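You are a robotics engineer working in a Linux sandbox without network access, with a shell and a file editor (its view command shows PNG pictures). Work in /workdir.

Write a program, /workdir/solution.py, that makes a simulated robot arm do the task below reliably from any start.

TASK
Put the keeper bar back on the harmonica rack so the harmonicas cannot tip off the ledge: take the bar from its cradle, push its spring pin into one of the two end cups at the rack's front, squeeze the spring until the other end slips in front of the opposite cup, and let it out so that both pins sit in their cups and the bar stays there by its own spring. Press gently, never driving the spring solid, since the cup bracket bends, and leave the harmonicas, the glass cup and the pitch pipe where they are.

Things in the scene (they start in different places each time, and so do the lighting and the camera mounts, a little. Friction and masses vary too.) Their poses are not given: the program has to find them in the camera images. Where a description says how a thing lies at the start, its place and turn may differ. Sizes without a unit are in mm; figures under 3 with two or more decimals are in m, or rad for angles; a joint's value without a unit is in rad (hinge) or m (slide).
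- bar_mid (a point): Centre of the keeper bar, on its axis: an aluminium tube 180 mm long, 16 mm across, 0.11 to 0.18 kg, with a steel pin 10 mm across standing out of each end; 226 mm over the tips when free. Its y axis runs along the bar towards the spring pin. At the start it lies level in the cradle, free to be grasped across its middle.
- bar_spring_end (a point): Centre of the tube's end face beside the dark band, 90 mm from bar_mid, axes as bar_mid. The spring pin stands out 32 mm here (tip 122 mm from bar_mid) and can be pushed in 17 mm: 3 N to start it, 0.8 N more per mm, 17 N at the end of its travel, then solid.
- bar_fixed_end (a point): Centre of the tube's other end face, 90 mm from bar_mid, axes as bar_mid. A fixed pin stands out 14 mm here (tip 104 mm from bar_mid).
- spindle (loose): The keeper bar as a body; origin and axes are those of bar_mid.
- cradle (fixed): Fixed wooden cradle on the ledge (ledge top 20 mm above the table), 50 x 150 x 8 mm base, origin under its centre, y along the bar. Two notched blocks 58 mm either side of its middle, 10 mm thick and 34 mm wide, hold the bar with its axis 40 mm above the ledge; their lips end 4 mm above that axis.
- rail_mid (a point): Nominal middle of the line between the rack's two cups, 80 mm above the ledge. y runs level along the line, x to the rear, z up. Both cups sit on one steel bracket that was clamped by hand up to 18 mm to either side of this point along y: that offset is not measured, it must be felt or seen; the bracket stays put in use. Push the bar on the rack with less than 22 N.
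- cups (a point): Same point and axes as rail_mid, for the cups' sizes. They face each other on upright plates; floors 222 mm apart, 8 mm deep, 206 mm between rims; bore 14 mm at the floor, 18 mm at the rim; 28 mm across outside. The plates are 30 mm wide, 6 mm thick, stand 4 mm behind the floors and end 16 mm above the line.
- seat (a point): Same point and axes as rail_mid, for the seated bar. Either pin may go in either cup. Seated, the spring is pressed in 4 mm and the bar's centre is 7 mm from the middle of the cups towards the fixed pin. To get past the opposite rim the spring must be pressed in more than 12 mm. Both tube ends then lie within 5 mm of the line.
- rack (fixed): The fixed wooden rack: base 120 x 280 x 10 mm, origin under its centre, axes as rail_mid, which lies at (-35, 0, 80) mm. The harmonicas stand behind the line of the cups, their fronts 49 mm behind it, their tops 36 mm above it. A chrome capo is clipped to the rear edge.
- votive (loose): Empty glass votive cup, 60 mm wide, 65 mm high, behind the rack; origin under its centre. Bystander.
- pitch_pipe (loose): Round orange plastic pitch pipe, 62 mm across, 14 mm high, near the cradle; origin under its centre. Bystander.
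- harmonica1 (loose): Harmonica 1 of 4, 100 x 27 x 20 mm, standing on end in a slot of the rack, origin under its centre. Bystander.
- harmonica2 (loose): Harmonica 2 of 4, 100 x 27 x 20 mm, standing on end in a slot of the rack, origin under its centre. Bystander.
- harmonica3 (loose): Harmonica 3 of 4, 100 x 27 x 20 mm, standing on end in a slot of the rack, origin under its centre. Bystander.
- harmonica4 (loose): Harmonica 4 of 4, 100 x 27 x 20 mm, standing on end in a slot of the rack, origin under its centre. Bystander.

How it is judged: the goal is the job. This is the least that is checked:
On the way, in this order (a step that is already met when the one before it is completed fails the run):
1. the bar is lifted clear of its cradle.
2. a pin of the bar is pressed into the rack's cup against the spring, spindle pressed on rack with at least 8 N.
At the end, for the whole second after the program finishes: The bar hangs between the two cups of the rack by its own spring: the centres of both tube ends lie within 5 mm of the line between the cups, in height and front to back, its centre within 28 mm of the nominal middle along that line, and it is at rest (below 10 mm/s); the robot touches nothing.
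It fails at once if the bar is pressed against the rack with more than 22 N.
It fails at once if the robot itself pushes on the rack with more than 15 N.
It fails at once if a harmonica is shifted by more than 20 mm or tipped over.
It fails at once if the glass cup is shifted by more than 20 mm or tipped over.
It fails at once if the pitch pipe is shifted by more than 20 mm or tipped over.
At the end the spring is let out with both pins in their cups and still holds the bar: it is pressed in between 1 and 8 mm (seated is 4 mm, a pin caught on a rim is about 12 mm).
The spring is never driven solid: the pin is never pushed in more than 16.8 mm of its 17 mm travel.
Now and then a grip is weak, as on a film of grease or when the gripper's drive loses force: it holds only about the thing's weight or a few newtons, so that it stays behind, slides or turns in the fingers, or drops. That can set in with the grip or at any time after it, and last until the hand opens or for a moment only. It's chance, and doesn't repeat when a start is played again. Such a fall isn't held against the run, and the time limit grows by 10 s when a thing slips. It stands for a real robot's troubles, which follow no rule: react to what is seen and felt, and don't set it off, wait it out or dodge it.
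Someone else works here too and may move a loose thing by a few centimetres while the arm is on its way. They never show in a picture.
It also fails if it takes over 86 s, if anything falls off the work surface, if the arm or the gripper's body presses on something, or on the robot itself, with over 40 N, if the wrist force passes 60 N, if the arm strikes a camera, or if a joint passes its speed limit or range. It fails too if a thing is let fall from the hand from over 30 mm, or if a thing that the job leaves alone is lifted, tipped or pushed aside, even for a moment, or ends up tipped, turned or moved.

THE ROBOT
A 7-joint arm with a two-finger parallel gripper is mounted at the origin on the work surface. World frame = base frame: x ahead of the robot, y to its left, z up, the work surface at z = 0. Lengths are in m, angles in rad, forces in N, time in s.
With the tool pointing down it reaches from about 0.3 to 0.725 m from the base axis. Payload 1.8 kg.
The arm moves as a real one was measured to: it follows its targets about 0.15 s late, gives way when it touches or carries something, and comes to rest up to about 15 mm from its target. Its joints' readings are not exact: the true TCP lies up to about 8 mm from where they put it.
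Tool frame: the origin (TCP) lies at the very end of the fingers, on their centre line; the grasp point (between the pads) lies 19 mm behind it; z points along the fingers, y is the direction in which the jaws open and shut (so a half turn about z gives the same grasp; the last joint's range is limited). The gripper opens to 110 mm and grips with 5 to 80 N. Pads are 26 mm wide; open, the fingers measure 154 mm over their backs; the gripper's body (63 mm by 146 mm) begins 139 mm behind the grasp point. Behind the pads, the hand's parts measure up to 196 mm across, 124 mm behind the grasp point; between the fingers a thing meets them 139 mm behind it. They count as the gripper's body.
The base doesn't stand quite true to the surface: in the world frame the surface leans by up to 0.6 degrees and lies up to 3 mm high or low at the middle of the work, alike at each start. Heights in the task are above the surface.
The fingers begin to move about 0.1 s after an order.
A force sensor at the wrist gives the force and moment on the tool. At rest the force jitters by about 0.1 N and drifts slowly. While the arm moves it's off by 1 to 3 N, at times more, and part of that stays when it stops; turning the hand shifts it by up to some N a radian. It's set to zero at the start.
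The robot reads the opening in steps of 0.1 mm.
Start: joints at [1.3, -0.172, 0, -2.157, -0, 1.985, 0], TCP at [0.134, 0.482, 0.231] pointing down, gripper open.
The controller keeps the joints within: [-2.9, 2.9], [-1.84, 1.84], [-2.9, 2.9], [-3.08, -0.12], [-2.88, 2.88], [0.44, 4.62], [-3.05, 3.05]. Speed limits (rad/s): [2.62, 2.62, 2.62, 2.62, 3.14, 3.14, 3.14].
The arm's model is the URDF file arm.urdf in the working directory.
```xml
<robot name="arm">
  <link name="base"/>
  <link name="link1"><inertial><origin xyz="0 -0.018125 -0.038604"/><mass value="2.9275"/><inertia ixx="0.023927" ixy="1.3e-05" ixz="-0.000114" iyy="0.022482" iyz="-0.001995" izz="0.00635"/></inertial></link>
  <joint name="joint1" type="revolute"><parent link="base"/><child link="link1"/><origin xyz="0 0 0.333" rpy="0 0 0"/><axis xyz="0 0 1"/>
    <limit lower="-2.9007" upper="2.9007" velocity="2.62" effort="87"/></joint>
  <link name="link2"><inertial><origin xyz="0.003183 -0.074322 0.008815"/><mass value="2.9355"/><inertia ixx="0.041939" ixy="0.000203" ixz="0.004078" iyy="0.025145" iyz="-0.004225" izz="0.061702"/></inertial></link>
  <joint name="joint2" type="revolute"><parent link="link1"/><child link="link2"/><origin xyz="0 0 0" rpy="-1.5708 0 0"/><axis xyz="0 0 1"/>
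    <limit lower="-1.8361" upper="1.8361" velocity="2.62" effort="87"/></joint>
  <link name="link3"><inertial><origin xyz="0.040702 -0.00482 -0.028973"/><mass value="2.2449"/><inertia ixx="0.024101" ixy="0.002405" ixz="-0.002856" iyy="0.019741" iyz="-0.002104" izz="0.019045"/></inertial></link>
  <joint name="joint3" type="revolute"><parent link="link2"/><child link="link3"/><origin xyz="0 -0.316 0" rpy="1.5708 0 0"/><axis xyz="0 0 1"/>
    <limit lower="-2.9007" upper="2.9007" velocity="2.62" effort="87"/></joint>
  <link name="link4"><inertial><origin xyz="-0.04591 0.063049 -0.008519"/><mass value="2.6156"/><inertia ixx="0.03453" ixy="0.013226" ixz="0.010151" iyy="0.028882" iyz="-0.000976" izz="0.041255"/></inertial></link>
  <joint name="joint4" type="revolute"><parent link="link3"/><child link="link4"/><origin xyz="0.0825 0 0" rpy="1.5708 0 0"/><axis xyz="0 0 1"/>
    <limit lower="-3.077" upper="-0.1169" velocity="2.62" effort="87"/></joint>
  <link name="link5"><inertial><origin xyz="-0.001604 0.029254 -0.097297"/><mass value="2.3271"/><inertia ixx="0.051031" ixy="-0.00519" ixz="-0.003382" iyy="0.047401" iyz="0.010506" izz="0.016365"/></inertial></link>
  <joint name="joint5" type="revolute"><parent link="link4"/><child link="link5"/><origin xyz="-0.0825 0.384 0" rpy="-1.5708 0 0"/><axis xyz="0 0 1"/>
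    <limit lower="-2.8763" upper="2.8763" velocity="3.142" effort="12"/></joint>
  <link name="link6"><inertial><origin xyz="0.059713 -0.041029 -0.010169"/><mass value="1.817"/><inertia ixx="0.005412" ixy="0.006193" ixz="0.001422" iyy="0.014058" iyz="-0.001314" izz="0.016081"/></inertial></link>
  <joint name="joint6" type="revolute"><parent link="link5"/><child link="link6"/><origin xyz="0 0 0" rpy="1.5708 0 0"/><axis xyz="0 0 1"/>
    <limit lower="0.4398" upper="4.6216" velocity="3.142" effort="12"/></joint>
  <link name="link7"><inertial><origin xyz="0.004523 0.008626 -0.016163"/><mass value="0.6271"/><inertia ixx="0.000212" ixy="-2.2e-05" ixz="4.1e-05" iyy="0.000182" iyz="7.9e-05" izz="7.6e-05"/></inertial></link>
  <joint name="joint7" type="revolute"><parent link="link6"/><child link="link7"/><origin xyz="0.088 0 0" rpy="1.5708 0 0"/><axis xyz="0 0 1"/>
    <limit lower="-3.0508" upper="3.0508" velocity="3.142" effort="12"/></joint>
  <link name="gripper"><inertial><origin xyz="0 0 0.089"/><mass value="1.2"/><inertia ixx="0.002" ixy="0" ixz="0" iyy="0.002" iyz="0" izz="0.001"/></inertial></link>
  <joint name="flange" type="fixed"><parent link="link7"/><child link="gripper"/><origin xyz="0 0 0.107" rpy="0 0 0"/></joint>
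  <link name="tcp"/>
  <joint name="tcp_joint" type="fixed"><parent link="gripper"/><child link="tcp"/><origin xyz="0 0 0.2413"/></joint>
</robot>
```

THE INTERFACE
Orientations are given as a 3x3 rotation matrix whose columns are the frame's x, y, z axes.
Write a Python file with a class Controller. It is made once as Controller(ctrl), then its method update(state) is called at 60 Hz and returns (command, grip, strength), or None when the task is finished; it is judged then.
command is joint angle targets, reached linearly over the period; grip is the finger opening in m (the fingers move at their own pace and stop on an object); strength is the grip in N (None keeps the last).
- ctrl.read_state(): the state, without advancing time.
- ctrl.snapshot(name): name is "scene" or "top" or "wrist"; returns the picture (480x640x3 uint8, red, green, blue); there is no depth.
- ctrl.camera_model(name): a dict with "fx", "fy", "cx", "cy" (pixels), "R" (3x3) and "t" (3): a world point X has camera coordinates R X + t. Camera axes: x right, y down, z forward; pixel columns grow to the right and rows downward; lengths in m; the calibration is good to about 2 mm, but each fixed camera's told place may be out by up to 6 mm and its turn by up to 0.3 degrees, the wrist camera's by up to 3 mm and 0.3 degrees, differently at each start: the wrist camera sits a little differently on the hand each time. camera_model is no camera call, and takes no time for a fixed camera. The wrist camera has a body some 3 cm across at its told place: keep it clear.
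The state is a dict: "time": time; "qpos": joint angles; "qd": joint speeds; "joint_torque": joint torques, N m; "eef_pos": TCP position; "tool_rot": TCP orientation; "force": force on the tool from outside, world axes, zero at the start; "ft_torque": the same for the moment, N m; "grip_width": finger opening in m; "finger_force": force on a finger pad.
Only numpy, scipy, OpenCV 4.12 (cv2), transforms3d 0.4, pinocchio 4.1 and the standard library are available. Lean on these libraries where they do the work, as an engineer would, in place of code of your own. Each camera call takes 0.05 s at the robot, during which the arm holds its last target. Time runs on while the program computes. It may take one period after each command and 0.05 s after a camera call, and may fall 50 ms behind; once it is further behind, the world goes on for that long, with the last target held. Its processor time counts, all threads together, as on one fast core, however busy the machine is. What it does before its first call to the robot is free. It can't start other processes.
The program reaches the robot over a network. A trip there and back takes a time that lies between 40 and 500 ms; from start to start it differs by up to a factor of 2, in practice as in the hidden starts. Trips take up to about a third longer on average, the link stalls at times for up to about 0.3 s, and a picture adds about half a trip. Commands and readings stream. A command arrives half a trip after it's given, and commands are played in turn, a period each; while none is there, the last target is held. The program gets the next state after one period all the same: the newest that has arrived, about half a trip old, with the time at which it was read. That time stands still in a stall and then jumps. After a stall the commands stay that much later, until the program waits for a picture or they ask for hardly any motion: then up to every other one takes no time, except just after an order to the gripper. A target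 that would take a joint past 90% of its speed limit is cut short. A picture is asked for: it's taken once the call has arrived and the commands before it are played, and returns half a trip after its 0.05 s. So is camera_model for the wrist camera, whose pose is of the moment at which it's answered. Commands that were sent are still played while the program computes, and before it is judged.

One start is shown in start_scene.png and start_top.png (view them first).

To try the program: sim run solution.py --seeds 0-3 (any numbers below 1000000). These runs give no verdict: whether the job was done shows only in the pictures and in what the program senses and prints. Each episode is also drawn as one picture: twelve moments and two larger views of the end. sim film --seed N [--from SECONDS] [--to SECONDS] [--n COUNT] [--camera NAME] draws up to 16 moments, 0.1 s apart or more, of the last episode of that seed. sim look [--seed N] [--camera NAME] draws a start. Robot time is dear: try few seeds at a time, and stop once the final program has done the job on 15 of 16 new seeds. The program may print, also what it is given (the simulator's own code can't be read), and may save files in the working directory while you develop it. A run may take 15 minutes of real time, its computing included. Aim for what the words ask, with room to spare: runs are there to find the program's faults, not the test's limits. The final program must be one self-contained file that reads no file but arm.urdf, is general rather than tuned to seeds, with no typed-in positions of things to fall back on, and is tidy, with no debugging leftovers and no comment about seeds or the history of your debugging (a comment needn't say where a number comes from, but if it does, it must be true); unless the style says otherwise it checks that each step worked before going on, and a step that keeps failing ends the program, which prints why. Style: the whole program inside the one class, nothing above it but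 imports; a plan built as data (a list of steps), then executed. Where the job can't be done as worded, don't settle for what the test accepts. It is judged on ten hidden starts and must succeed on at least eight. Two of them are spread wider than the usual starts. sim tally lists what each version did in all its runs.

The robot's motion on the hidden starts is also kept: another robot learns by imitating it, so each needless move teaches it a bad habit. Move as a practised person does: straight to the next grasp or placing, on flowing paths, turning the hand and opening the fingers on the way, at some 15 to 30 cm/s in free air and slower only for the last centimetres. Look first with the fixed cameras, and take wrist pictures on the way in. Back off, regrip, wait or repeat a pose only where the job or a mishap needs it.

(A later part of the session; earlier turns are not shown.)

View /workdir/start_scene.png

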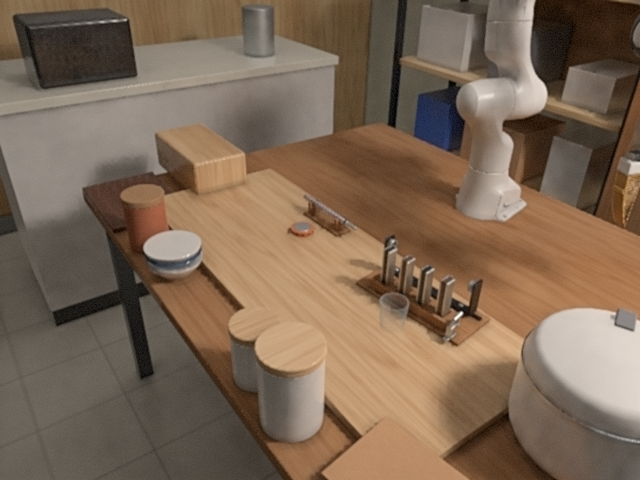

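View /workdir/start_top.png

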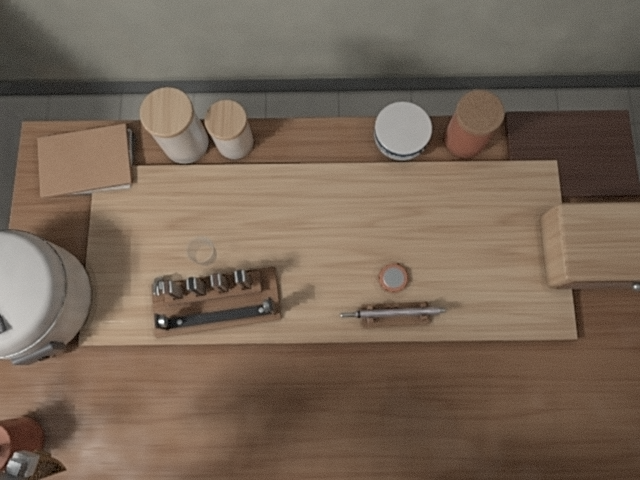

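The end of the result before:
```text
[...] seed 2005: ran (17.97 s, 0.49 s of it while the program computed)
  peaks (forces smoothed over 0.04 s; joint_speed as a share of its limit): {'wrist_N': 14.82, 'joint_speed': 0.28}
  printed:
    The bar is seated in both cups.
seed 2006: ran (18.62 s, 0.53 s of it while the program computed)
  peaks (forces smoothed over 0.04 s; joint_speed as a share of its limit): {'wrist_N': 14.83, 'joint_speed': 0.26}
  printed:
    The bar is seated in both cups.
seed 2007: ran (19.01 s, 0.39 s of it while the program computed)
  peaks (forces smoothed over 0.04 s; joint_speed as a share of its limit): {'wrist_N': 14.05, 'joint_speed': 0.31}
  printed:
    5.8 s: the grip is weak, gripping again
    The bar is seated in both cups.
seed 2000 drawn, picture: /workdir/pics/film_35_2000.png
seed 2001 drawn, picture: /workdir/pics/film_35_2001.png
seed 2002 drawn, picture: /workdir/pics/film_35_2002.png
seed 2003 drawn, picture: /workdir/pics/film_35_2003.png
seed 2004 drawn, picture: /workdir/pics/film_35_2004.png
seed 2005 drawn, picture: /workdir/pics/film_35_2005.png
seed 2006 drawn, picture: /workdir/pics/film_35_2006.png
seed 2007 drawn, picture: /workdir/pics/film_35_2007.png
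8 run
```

```bash
cd /workdir && md5sum solution.py && sim run solution.py --seeds 2008-2015 2>&1 | tail -80
```

```text
eea3dbab9e2bdefb6533785f0c1766e8  solution.py
seed 2008: ran (18.51 s, 0.51 s of it while the program computed)
  peaks (forces smoothed over 0.04 s; joint_speed as a share of its limit): {'wrist_N': 14.59, 'joint_speed': 0.28}
  printed:
    The bar is seated in both cups.
seed 2009: ran (20.71 s, 0.45 s of it while the program computed)
  peaks (forces smoothed over 0.04 s; joint_speed as a share of its limit): {'wrist_N': 14.26, 'joint_speed': 0.29}
  printed:
    7.6 s: the grip is weak, gripping again
    The bar is seated in both cups.
seed 2010: ran (20.32 s, 0.31 s of it while the program computed)
  peaks (forces smoothed over 0.04 s; joint_speed as a share of its limit): {'wrist_N': 14.99, 'joint_speed': 0.4}
  printed:
    The bar is seated in both cups.
seed 2011: ran (17.96 s, 0.42 s of it while the program computed)
  peaks (forces smoothed over 0.04 s; joint_speed as a share of its limit): {'wrist_N': 14.49, 'joint_speed': 0.29}
  printed:
    The bar is seated in both cups.
seed 2012: ran (18.57 s, 0.49 s of it while the program computed)
  peaks (forces smoothed over 0.04 s; joint_speed as a share of its limit): {'wrist_N': 14.73, 'joint_speed': 0.28}
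  printed:
    The bar is seated in both cups.
seed 2013: ran (18.07 s, 0.52 s of it while the program computed)
  peaks (forces smoothed over 0.04 s; joint_speed as a share of its limit): {'wrist_N': 14.62, 'joint_speed': 0.27}
  printed:
    The bar is seated in both cups.
seed 2014: ran (19.41 s, 0.33 s of it while the program computed)
  peaks (forces smoothed over 0.04 s; joint_speed as a share of its limit): {'wrist_N': 14.9, 'joint_speed': 0.29}
  printed:
    The bar is seated in both cups.
seed 2015: ran (19.69 s, 0.44 s of it while the program computed)
  peaks (forces smoothed over 0.04 s; joint_speed as a share of its limit): {'wrist_N': 14.58, 'joint_speed': 0.36}
  printed:
    The bar is seated in both cups.
seed 2008 drawn, picture: /workdir/pics/film_43_2008.png
seed 2009 drawn, picture: /workdir/pics/film_43_2009.png
seed 2010 drawn, picture: /workdir/pics/film_43_2010.png
seed 2011 drawn, picture: /workdir/pics/film_43_2011.png
seed 2012 drawn, picture: /workdir/pics/film_43_2012.png
seed 2013 drawn, picture: /workdir/pics/film_43_2013.png
seed 2014 drawn, picture: /workdir/pics/film_43_2014.png
seed 2015 drawn, picture: /workdir/pics/film_43_2015.png
8 run
```

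```bash
cd /workdir && sim tally | tail -30; python -c "
import cv2,numpy as np,glob
for tag,seeds in (('35',range(2000,2008)),('43',range(2008,2016))):
    W=[];T=[]
    for s in seeds:
        im=cv2.imread(f'pics/film_{tag}_{s}.png')
        w=im[675:,0:600].copy();t=im[675:,600:].copy()
        for x in (w,t): cv2.putText(x,str(s),(10,60),0,1,(0,0,255),2)
        W.append(w);T.append(t)
    for n,L in (('w',W),('t',T)):
        cv2.imwrite(f'end_{n}_{tag}.png',np.vstack([np.hstack(L[i:i+4]) for i in (0,4)]))
print(im.shape)
"
```

View /workdir/end_w_35.png

View /workdir/end_w_43.png

```text
versions 1-8: 13 runs
version 9, dev_grease_sight_cup.py: 1 runs, on seeds 5; peak wrist force 15 N, highest fall 0 mm, largest shift of a thing to be left alone 0 mm
version 10, dev_cupz_x.py: 1 runs, on seeds 6; peak wrist force 60 N, highest fall 0 mm, largest shift of a thing to be left alone 0 mm
version 11, dev_far_x.py: 1 runs, on seeds 7; peak wrist force 15 N, highest fall 0 mm, largest shift of a thing to be left alone 0 mm
version 12, dev_weak_swing_in.py: 1 runs, on seeds 8; peak wrist force 15 N, highest fall 0 mm, largest shift of a thing to be left alone 0 mm
version 13, dev_drop_squeeze.py: 1 runs, on seeds 9; peak wrist force 15 N, highest fall 48 mm, largest shift of a thing to be left alone 0 mm
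version 14, dev_far_x.py: 1 runs, on seeds 7; peak wrist force 15 N, highest fall 0 mm, largest shift of a thing to be left alone 0 mm
version 15, dev_cupz_x.py: 1 runs, on seeds 6; peak wrist force 15 N, highest fall 0 mm, largest shift of a thing to be left alone 0 mm
version 16, dev.py: 4 runs, on seeds 113,119,122,127; peak wrist force 15 N, highest fall 0 mm, largest shift of a thing to be left alone 0 mm
version 17, dev_slick_sight_cup.py: 1 runs, on seeds 10; peak wrist force 15 N, highest fall 0 mm, largest shift of a thing to be left alone 0 mm
version 18, dev_slick_swing_in.py: 1 runs, on seeds 11; peak wrist force 14 N, highest fall 0 mm, largest shift of a thing to be left alone 0 mm
version 19, dev_flip_x.py: 1 runs, on seeds 12; peak wrist force 15 N, highest fall 0 mm, largest shift of a thing to be left alone 0 mm
version 20, solution.py as it stands: 16 runs, on seeds 2000-2015; peak wrist force 15 N, highest fall 0 mm, largest shift of a thing to be left alone 0 mm
(1125, 1200, 3)
```

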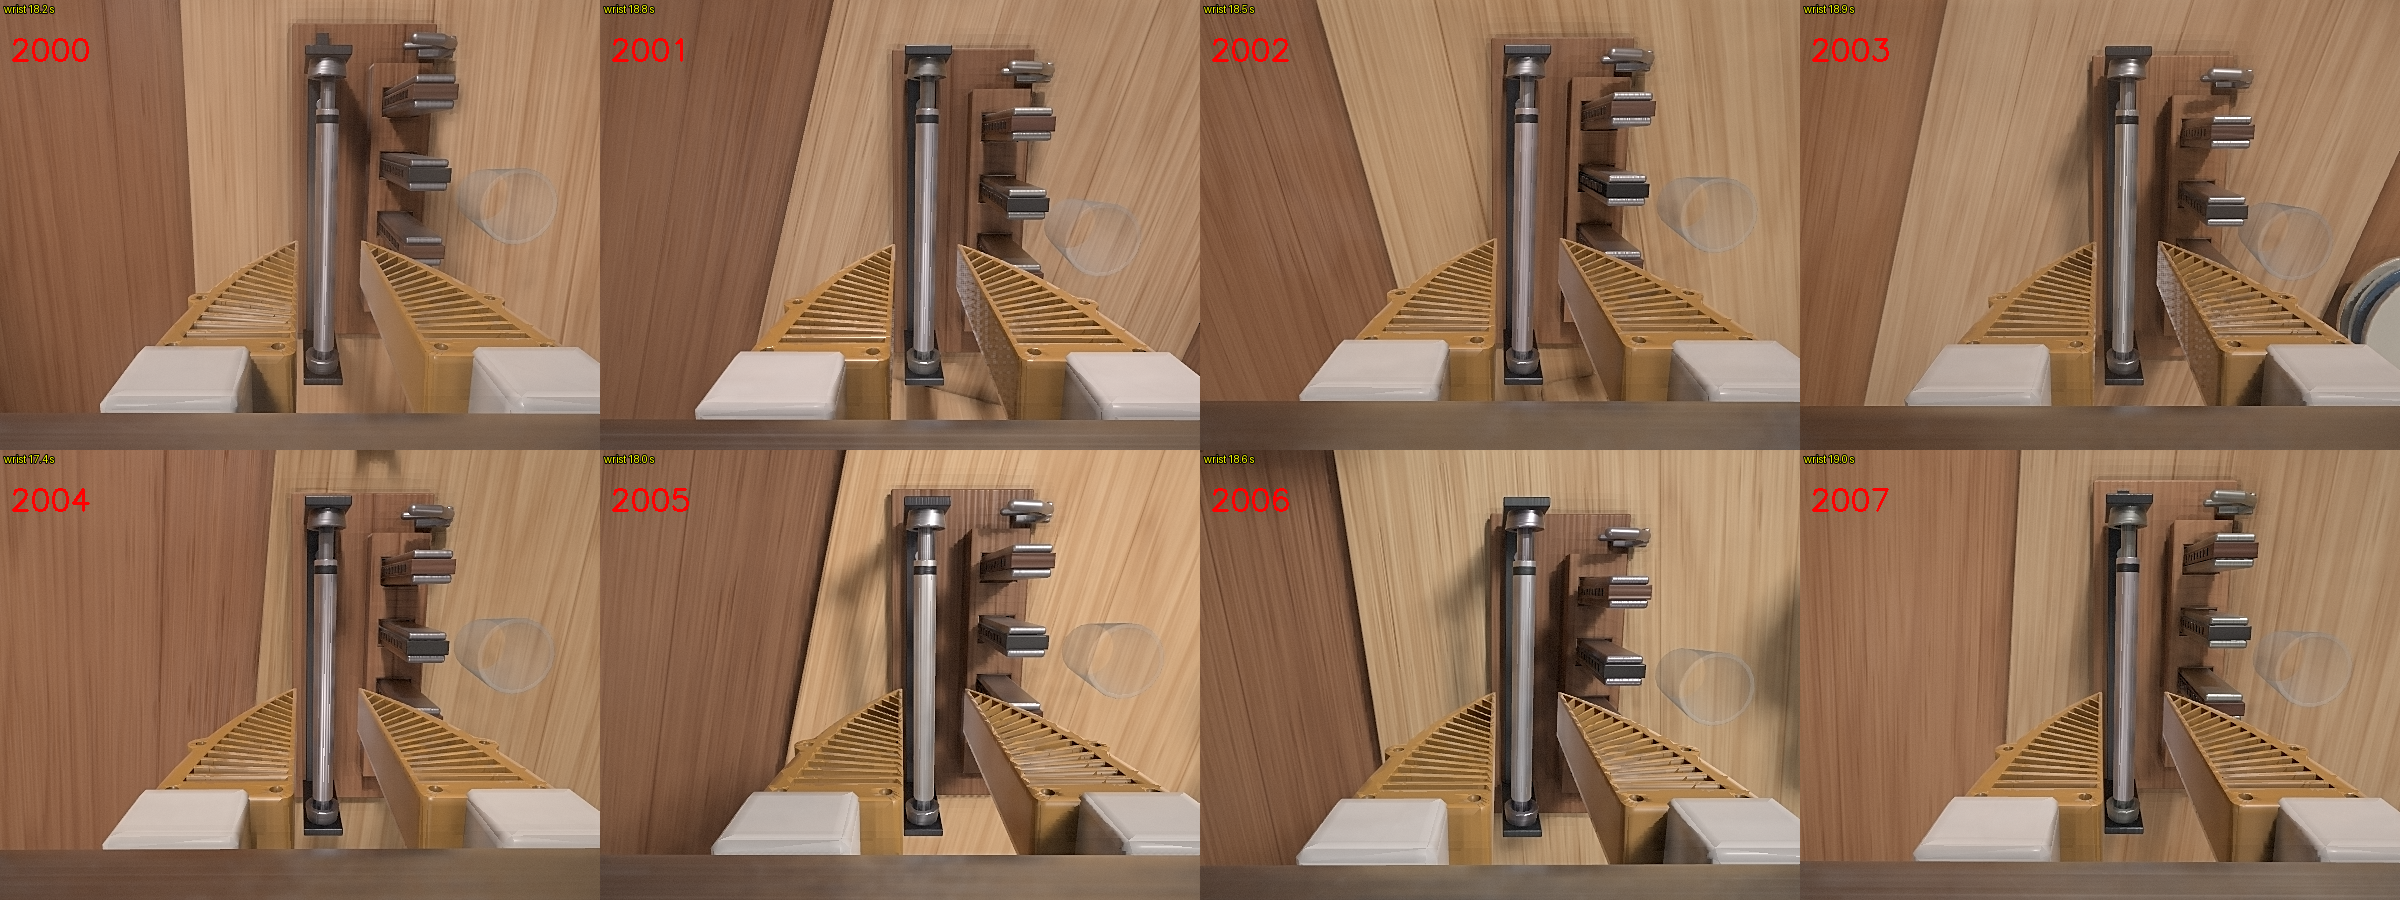

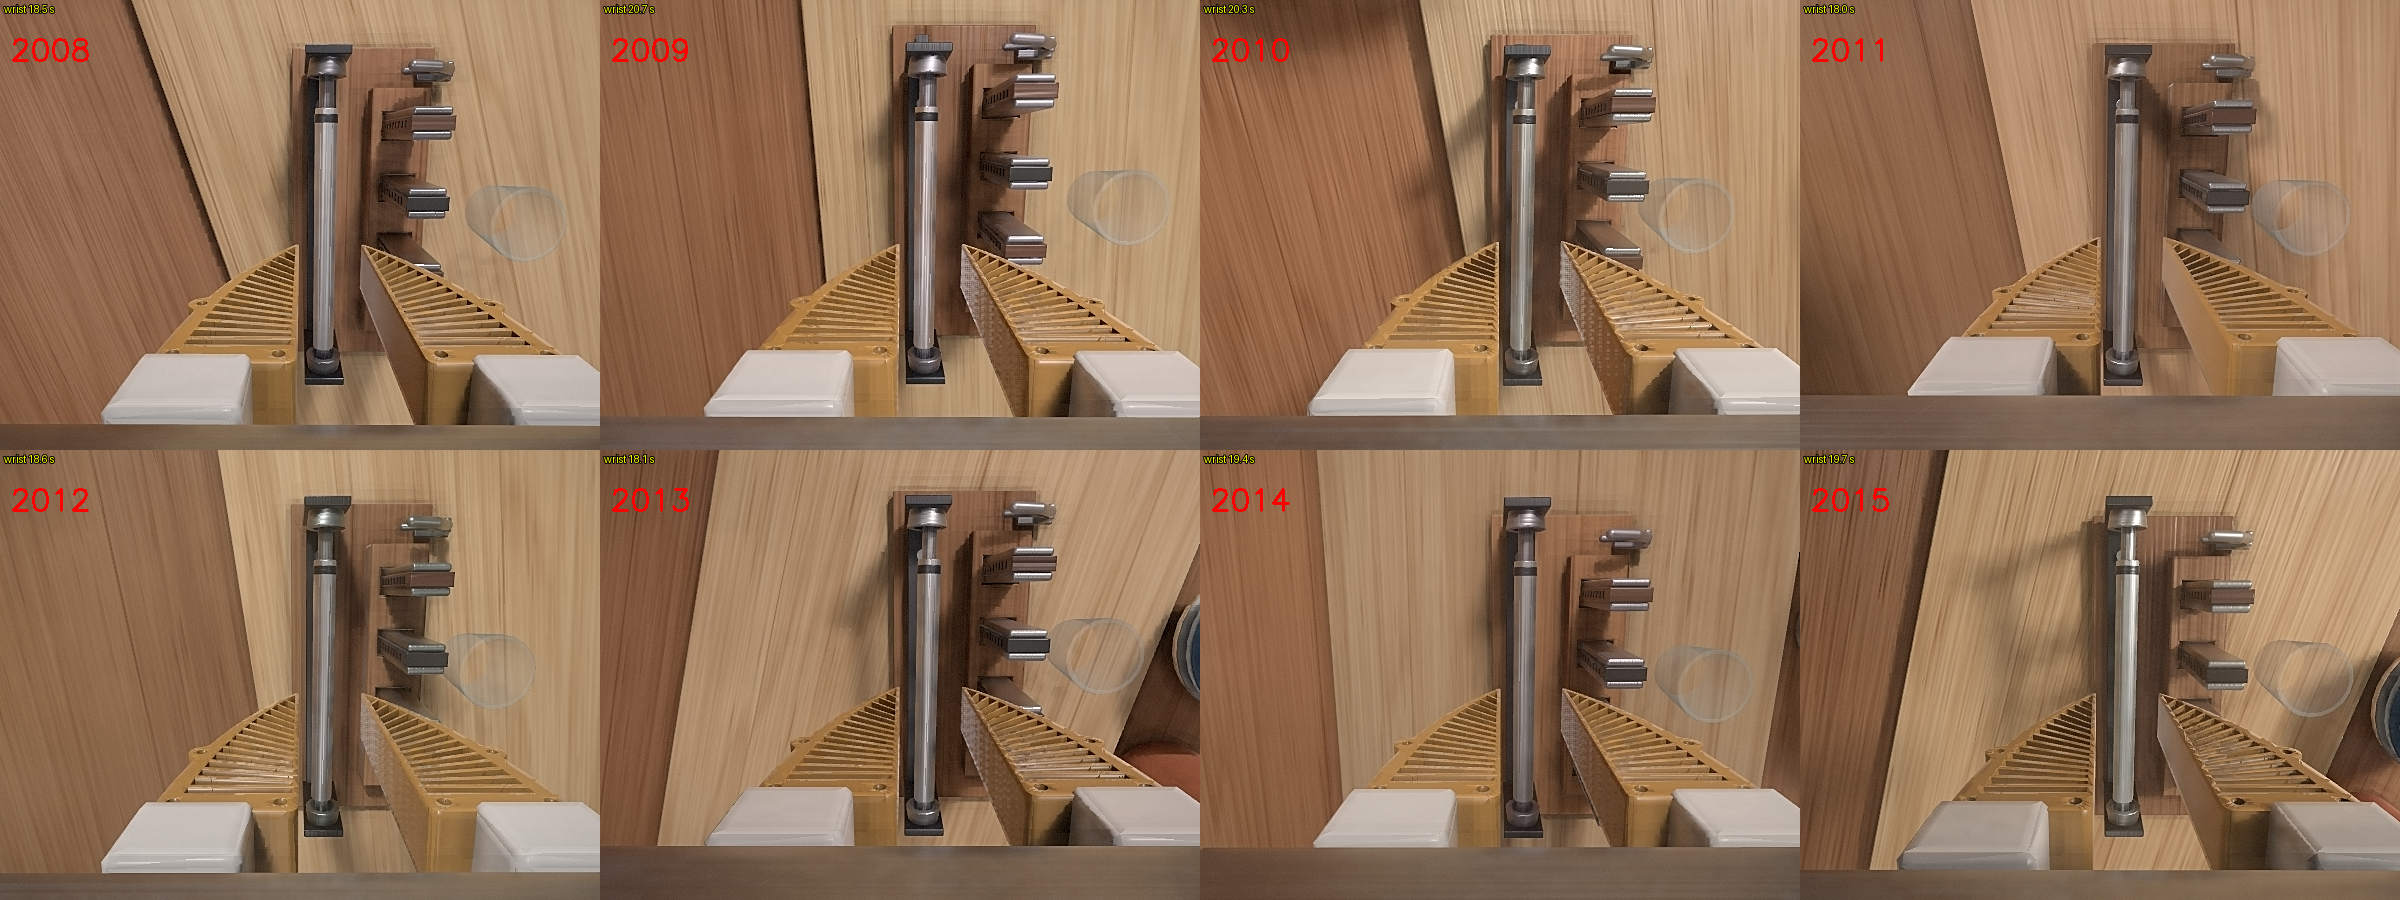

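```bash
cd /workdir && md5sum solution.py && wc -l solution.py && grep -nE '^[^ ]' solution.py; echo ---; grep -niE 'seed|debug|todo|open\(|imwrite|pickle|np\.(load|save)|urdf|print\(' solution.py; echo ---; sed -n 1,90p solution.py; sim tally | head -5
```

```text
eea3dbab9e2bdefb6533785f0c1766e8  solution.py
906 solution.py
1:import cv2
2:import numpy as np
3:import pinocchio as pin
4:from scipy.ndimage import convolve1d, map_coordinates
5:from scipy.optimize import least_squares
6:from scipy.spatial.transform import Rotation
9:class Controller:
---
109:                print(f"{self.state['time']:.1f} s, {name}: {mishap}")
112:                    print(f"Giving up: {name} keeps failing ({mishap}).")
115:        print("The bar is seated in both cups.")
400:            print(f"{self.state['time']:.1f} s: the grip is weak, gripping again")
565:        self.model = pin.buildModelFromUrdf("arm.urdf")
---
import cv2
import numpy as np
import pinocchio as pin
from scipy.ndimage import convolve1d, map_coordinates
from scipy.optimize import least_squares
from scipy.spatial.transform import Rotation


class Controller:
    """Takes the keeper bar from its cradle and springs it into the rack's two cups.

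    Poses are pinocchio SE3 in a frame in which the work surface is level at z = 0.
      hand: at the TCP, x towards the wrist camera, z up the fingers.
      bar:  at the tube's centre, x towards the spring pin, z up.
      cup:  at the floor of the cup that takes the spring pin, x into that cup, z up.
    """

    class Mishap(Exception):
        """A step did not work; the message says why."""

    RATE = 60
    TRIES = 5

    # The arm, as identified from its joint torques: an impedance at the joints and the flange.
    JOINT_STIFFNESS = np.diag([40.0, 30, 50, 25, 35, 25, 10])
    JOINT_DAMPING = np.diag([4.0, 6, 5, 5, 3, 2, 1])
    FLANGE_STIFFNESS = np.diag([750.0, 750, 750, 15, 15, 15])
    FLANGE_DAMPING = np.diag([37.0, 37, 37, 2, 2, 2])
    ARMATURE = np.array([0.08, 0.27, 0.14, 0.08, 0.03, 0.04, 0.03])
    FRICTION = np.array([0.83, 1.2, 0.75, 0.98, 0.82, 0.92, 0.49])
    TORQUE_BIAS = np.array([-0.1, -1.52, 0.0, 0.92, 0.06, 0.13, 0.085])
    BASE_SPRING = -0.39
    DRIVE_DELAY = 0.095
    SLIDE_BAND = np.array([0.8, 0.8, 2.0, 1.0, 2.0, 1.5, 2.5]) * 1e-3
    # Errors of the joint readings and stance of the base, from wrist pictures and touches.
    JOINT_OFFSET = np.array([0.0, 12.0, 4.9, 7.4, 18.5, -6.7, 3.3]) * 1e-3
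    BASE_LEAN = np.array([-2.4, -7.5, 0.0]) * 1e-3
    BASE_HEIGHT = -0.0016

    # The things.
    CRADLE_Z, CUP_Z, STRIP_Z = 0.060, 0.100, 0.039
    SPRING_TIP, FIXED_TIP, BAR_WEIGHT = 0.122, 0.104, 1.4
    CUP_SPAN = 0.222
    # How far the spring is pressed in; a negative value is the tip's distance from the floor.
    OUT, SEATED, ENTERED, ON_RIM, SQUEEZED = -0.017, 0.004, 0.0064, 0.012, 0.0145

    # The way of working.
    GRIP_FORCE, GRIP_DEPTH, PINCH_DEPTH = 50.0, 0.016, 0.0095
    OPEN, AJAR, EMPTY = 0.060, 0.036, 0.004
    LOOK_HEIGHT, LIFT, TRAVEL_Z = 0.065, 0.11, 0.17
    SKEW = np.radians(8.0)
    ASIDE = (0.014, 0.020)
    FAST, NEAR, FINE = 0.28, 0.10, 0.025
    # Aims (to the front, up) that are tried in turn when a pin meets a rim.
    AIMS = np.array([(0, 0), (0, 3.5), (0, -3.5), (3.5, 0), (-3.5, 0)]) * 1e-3

    # Picture channels in which an edge is sought.
    LIGHT, RED, WARM = range(3)

    def __init__(self, ctrl):
        cv2.setNumThreads(1)
        self.ctrl = ctrl
        self.build_arm()
        self.build_outlines()
        self.state = ctrl.read_state()
        self.find_camera_mount()
        self.joints = self.state["qpos"].copy()
        self.home = self.hand()
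        self.target = self.coordinates(self.home)
        self.history = [self.joints] * max(3, round(self.lag * self.RATE))
        self.sliding, self.trim = np.zeros(7), np.zeros(7)
        self.opening = self.state["grip_width"]
        self.tare()
        self.bar = None          # where the bar lay when it was last seen or laid down
        self.cradle = None       # the pose of a bar that lies in the cradle
        self.cup = self.cup_spread = None
        self.held = None         # the bar's pose in the hand
        self.grip_mark = None    # the spring pin's tip in the hand, as seen right after gripping
        self.depth_error = None  # how much too high the wrist camera sees things
        self.first_light = None  # the plan view's brightness at the start
        self.at_cup = self.slipped = False
        self.weak_ticks = self.rim_hits = 0
        self.job = [self.survey, self.reach_bar, self.sight_bar, self.grasp, self.carry,
                    self.sight_cup, self.squeeze, self.swing_in, self.let_out, self.let_go]
        self.running = self.execute(list(self.job))

    def update(self, state):
        self.state = state
        weak = state["finger_force"] < 0.7 * self.GRIP_FORCE
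        self.weak_ticks = self.weak_ticks + 1 if weak else 0
versions 1-8: 13 runs
version 9, dev_grease_sight_cup.py: 1 runs, on seeds 5; peak wrist force 15 N, highest fall 0 mm, largest shift of a thing to be left alone 0 mm
version 10, dev_cupz_x.py: 1 runs, on seeds 6; peak wrist force 60 N, highest fall 0 mm, largest shift of a thing to be left alone 0 mm
version 11, dev_far_x.py: 1 runs, on seeds 7; peak wrist force 15 N, highest fall 0 mm, largest shift of a thing to be left alone 0 mm
version 12, dev_weak_swing_in.py: 1 runs, on seeds 8; peak wrist force 15 N, highest fall 0 mm, largest shift of a thing to be left alone 0 mm
```

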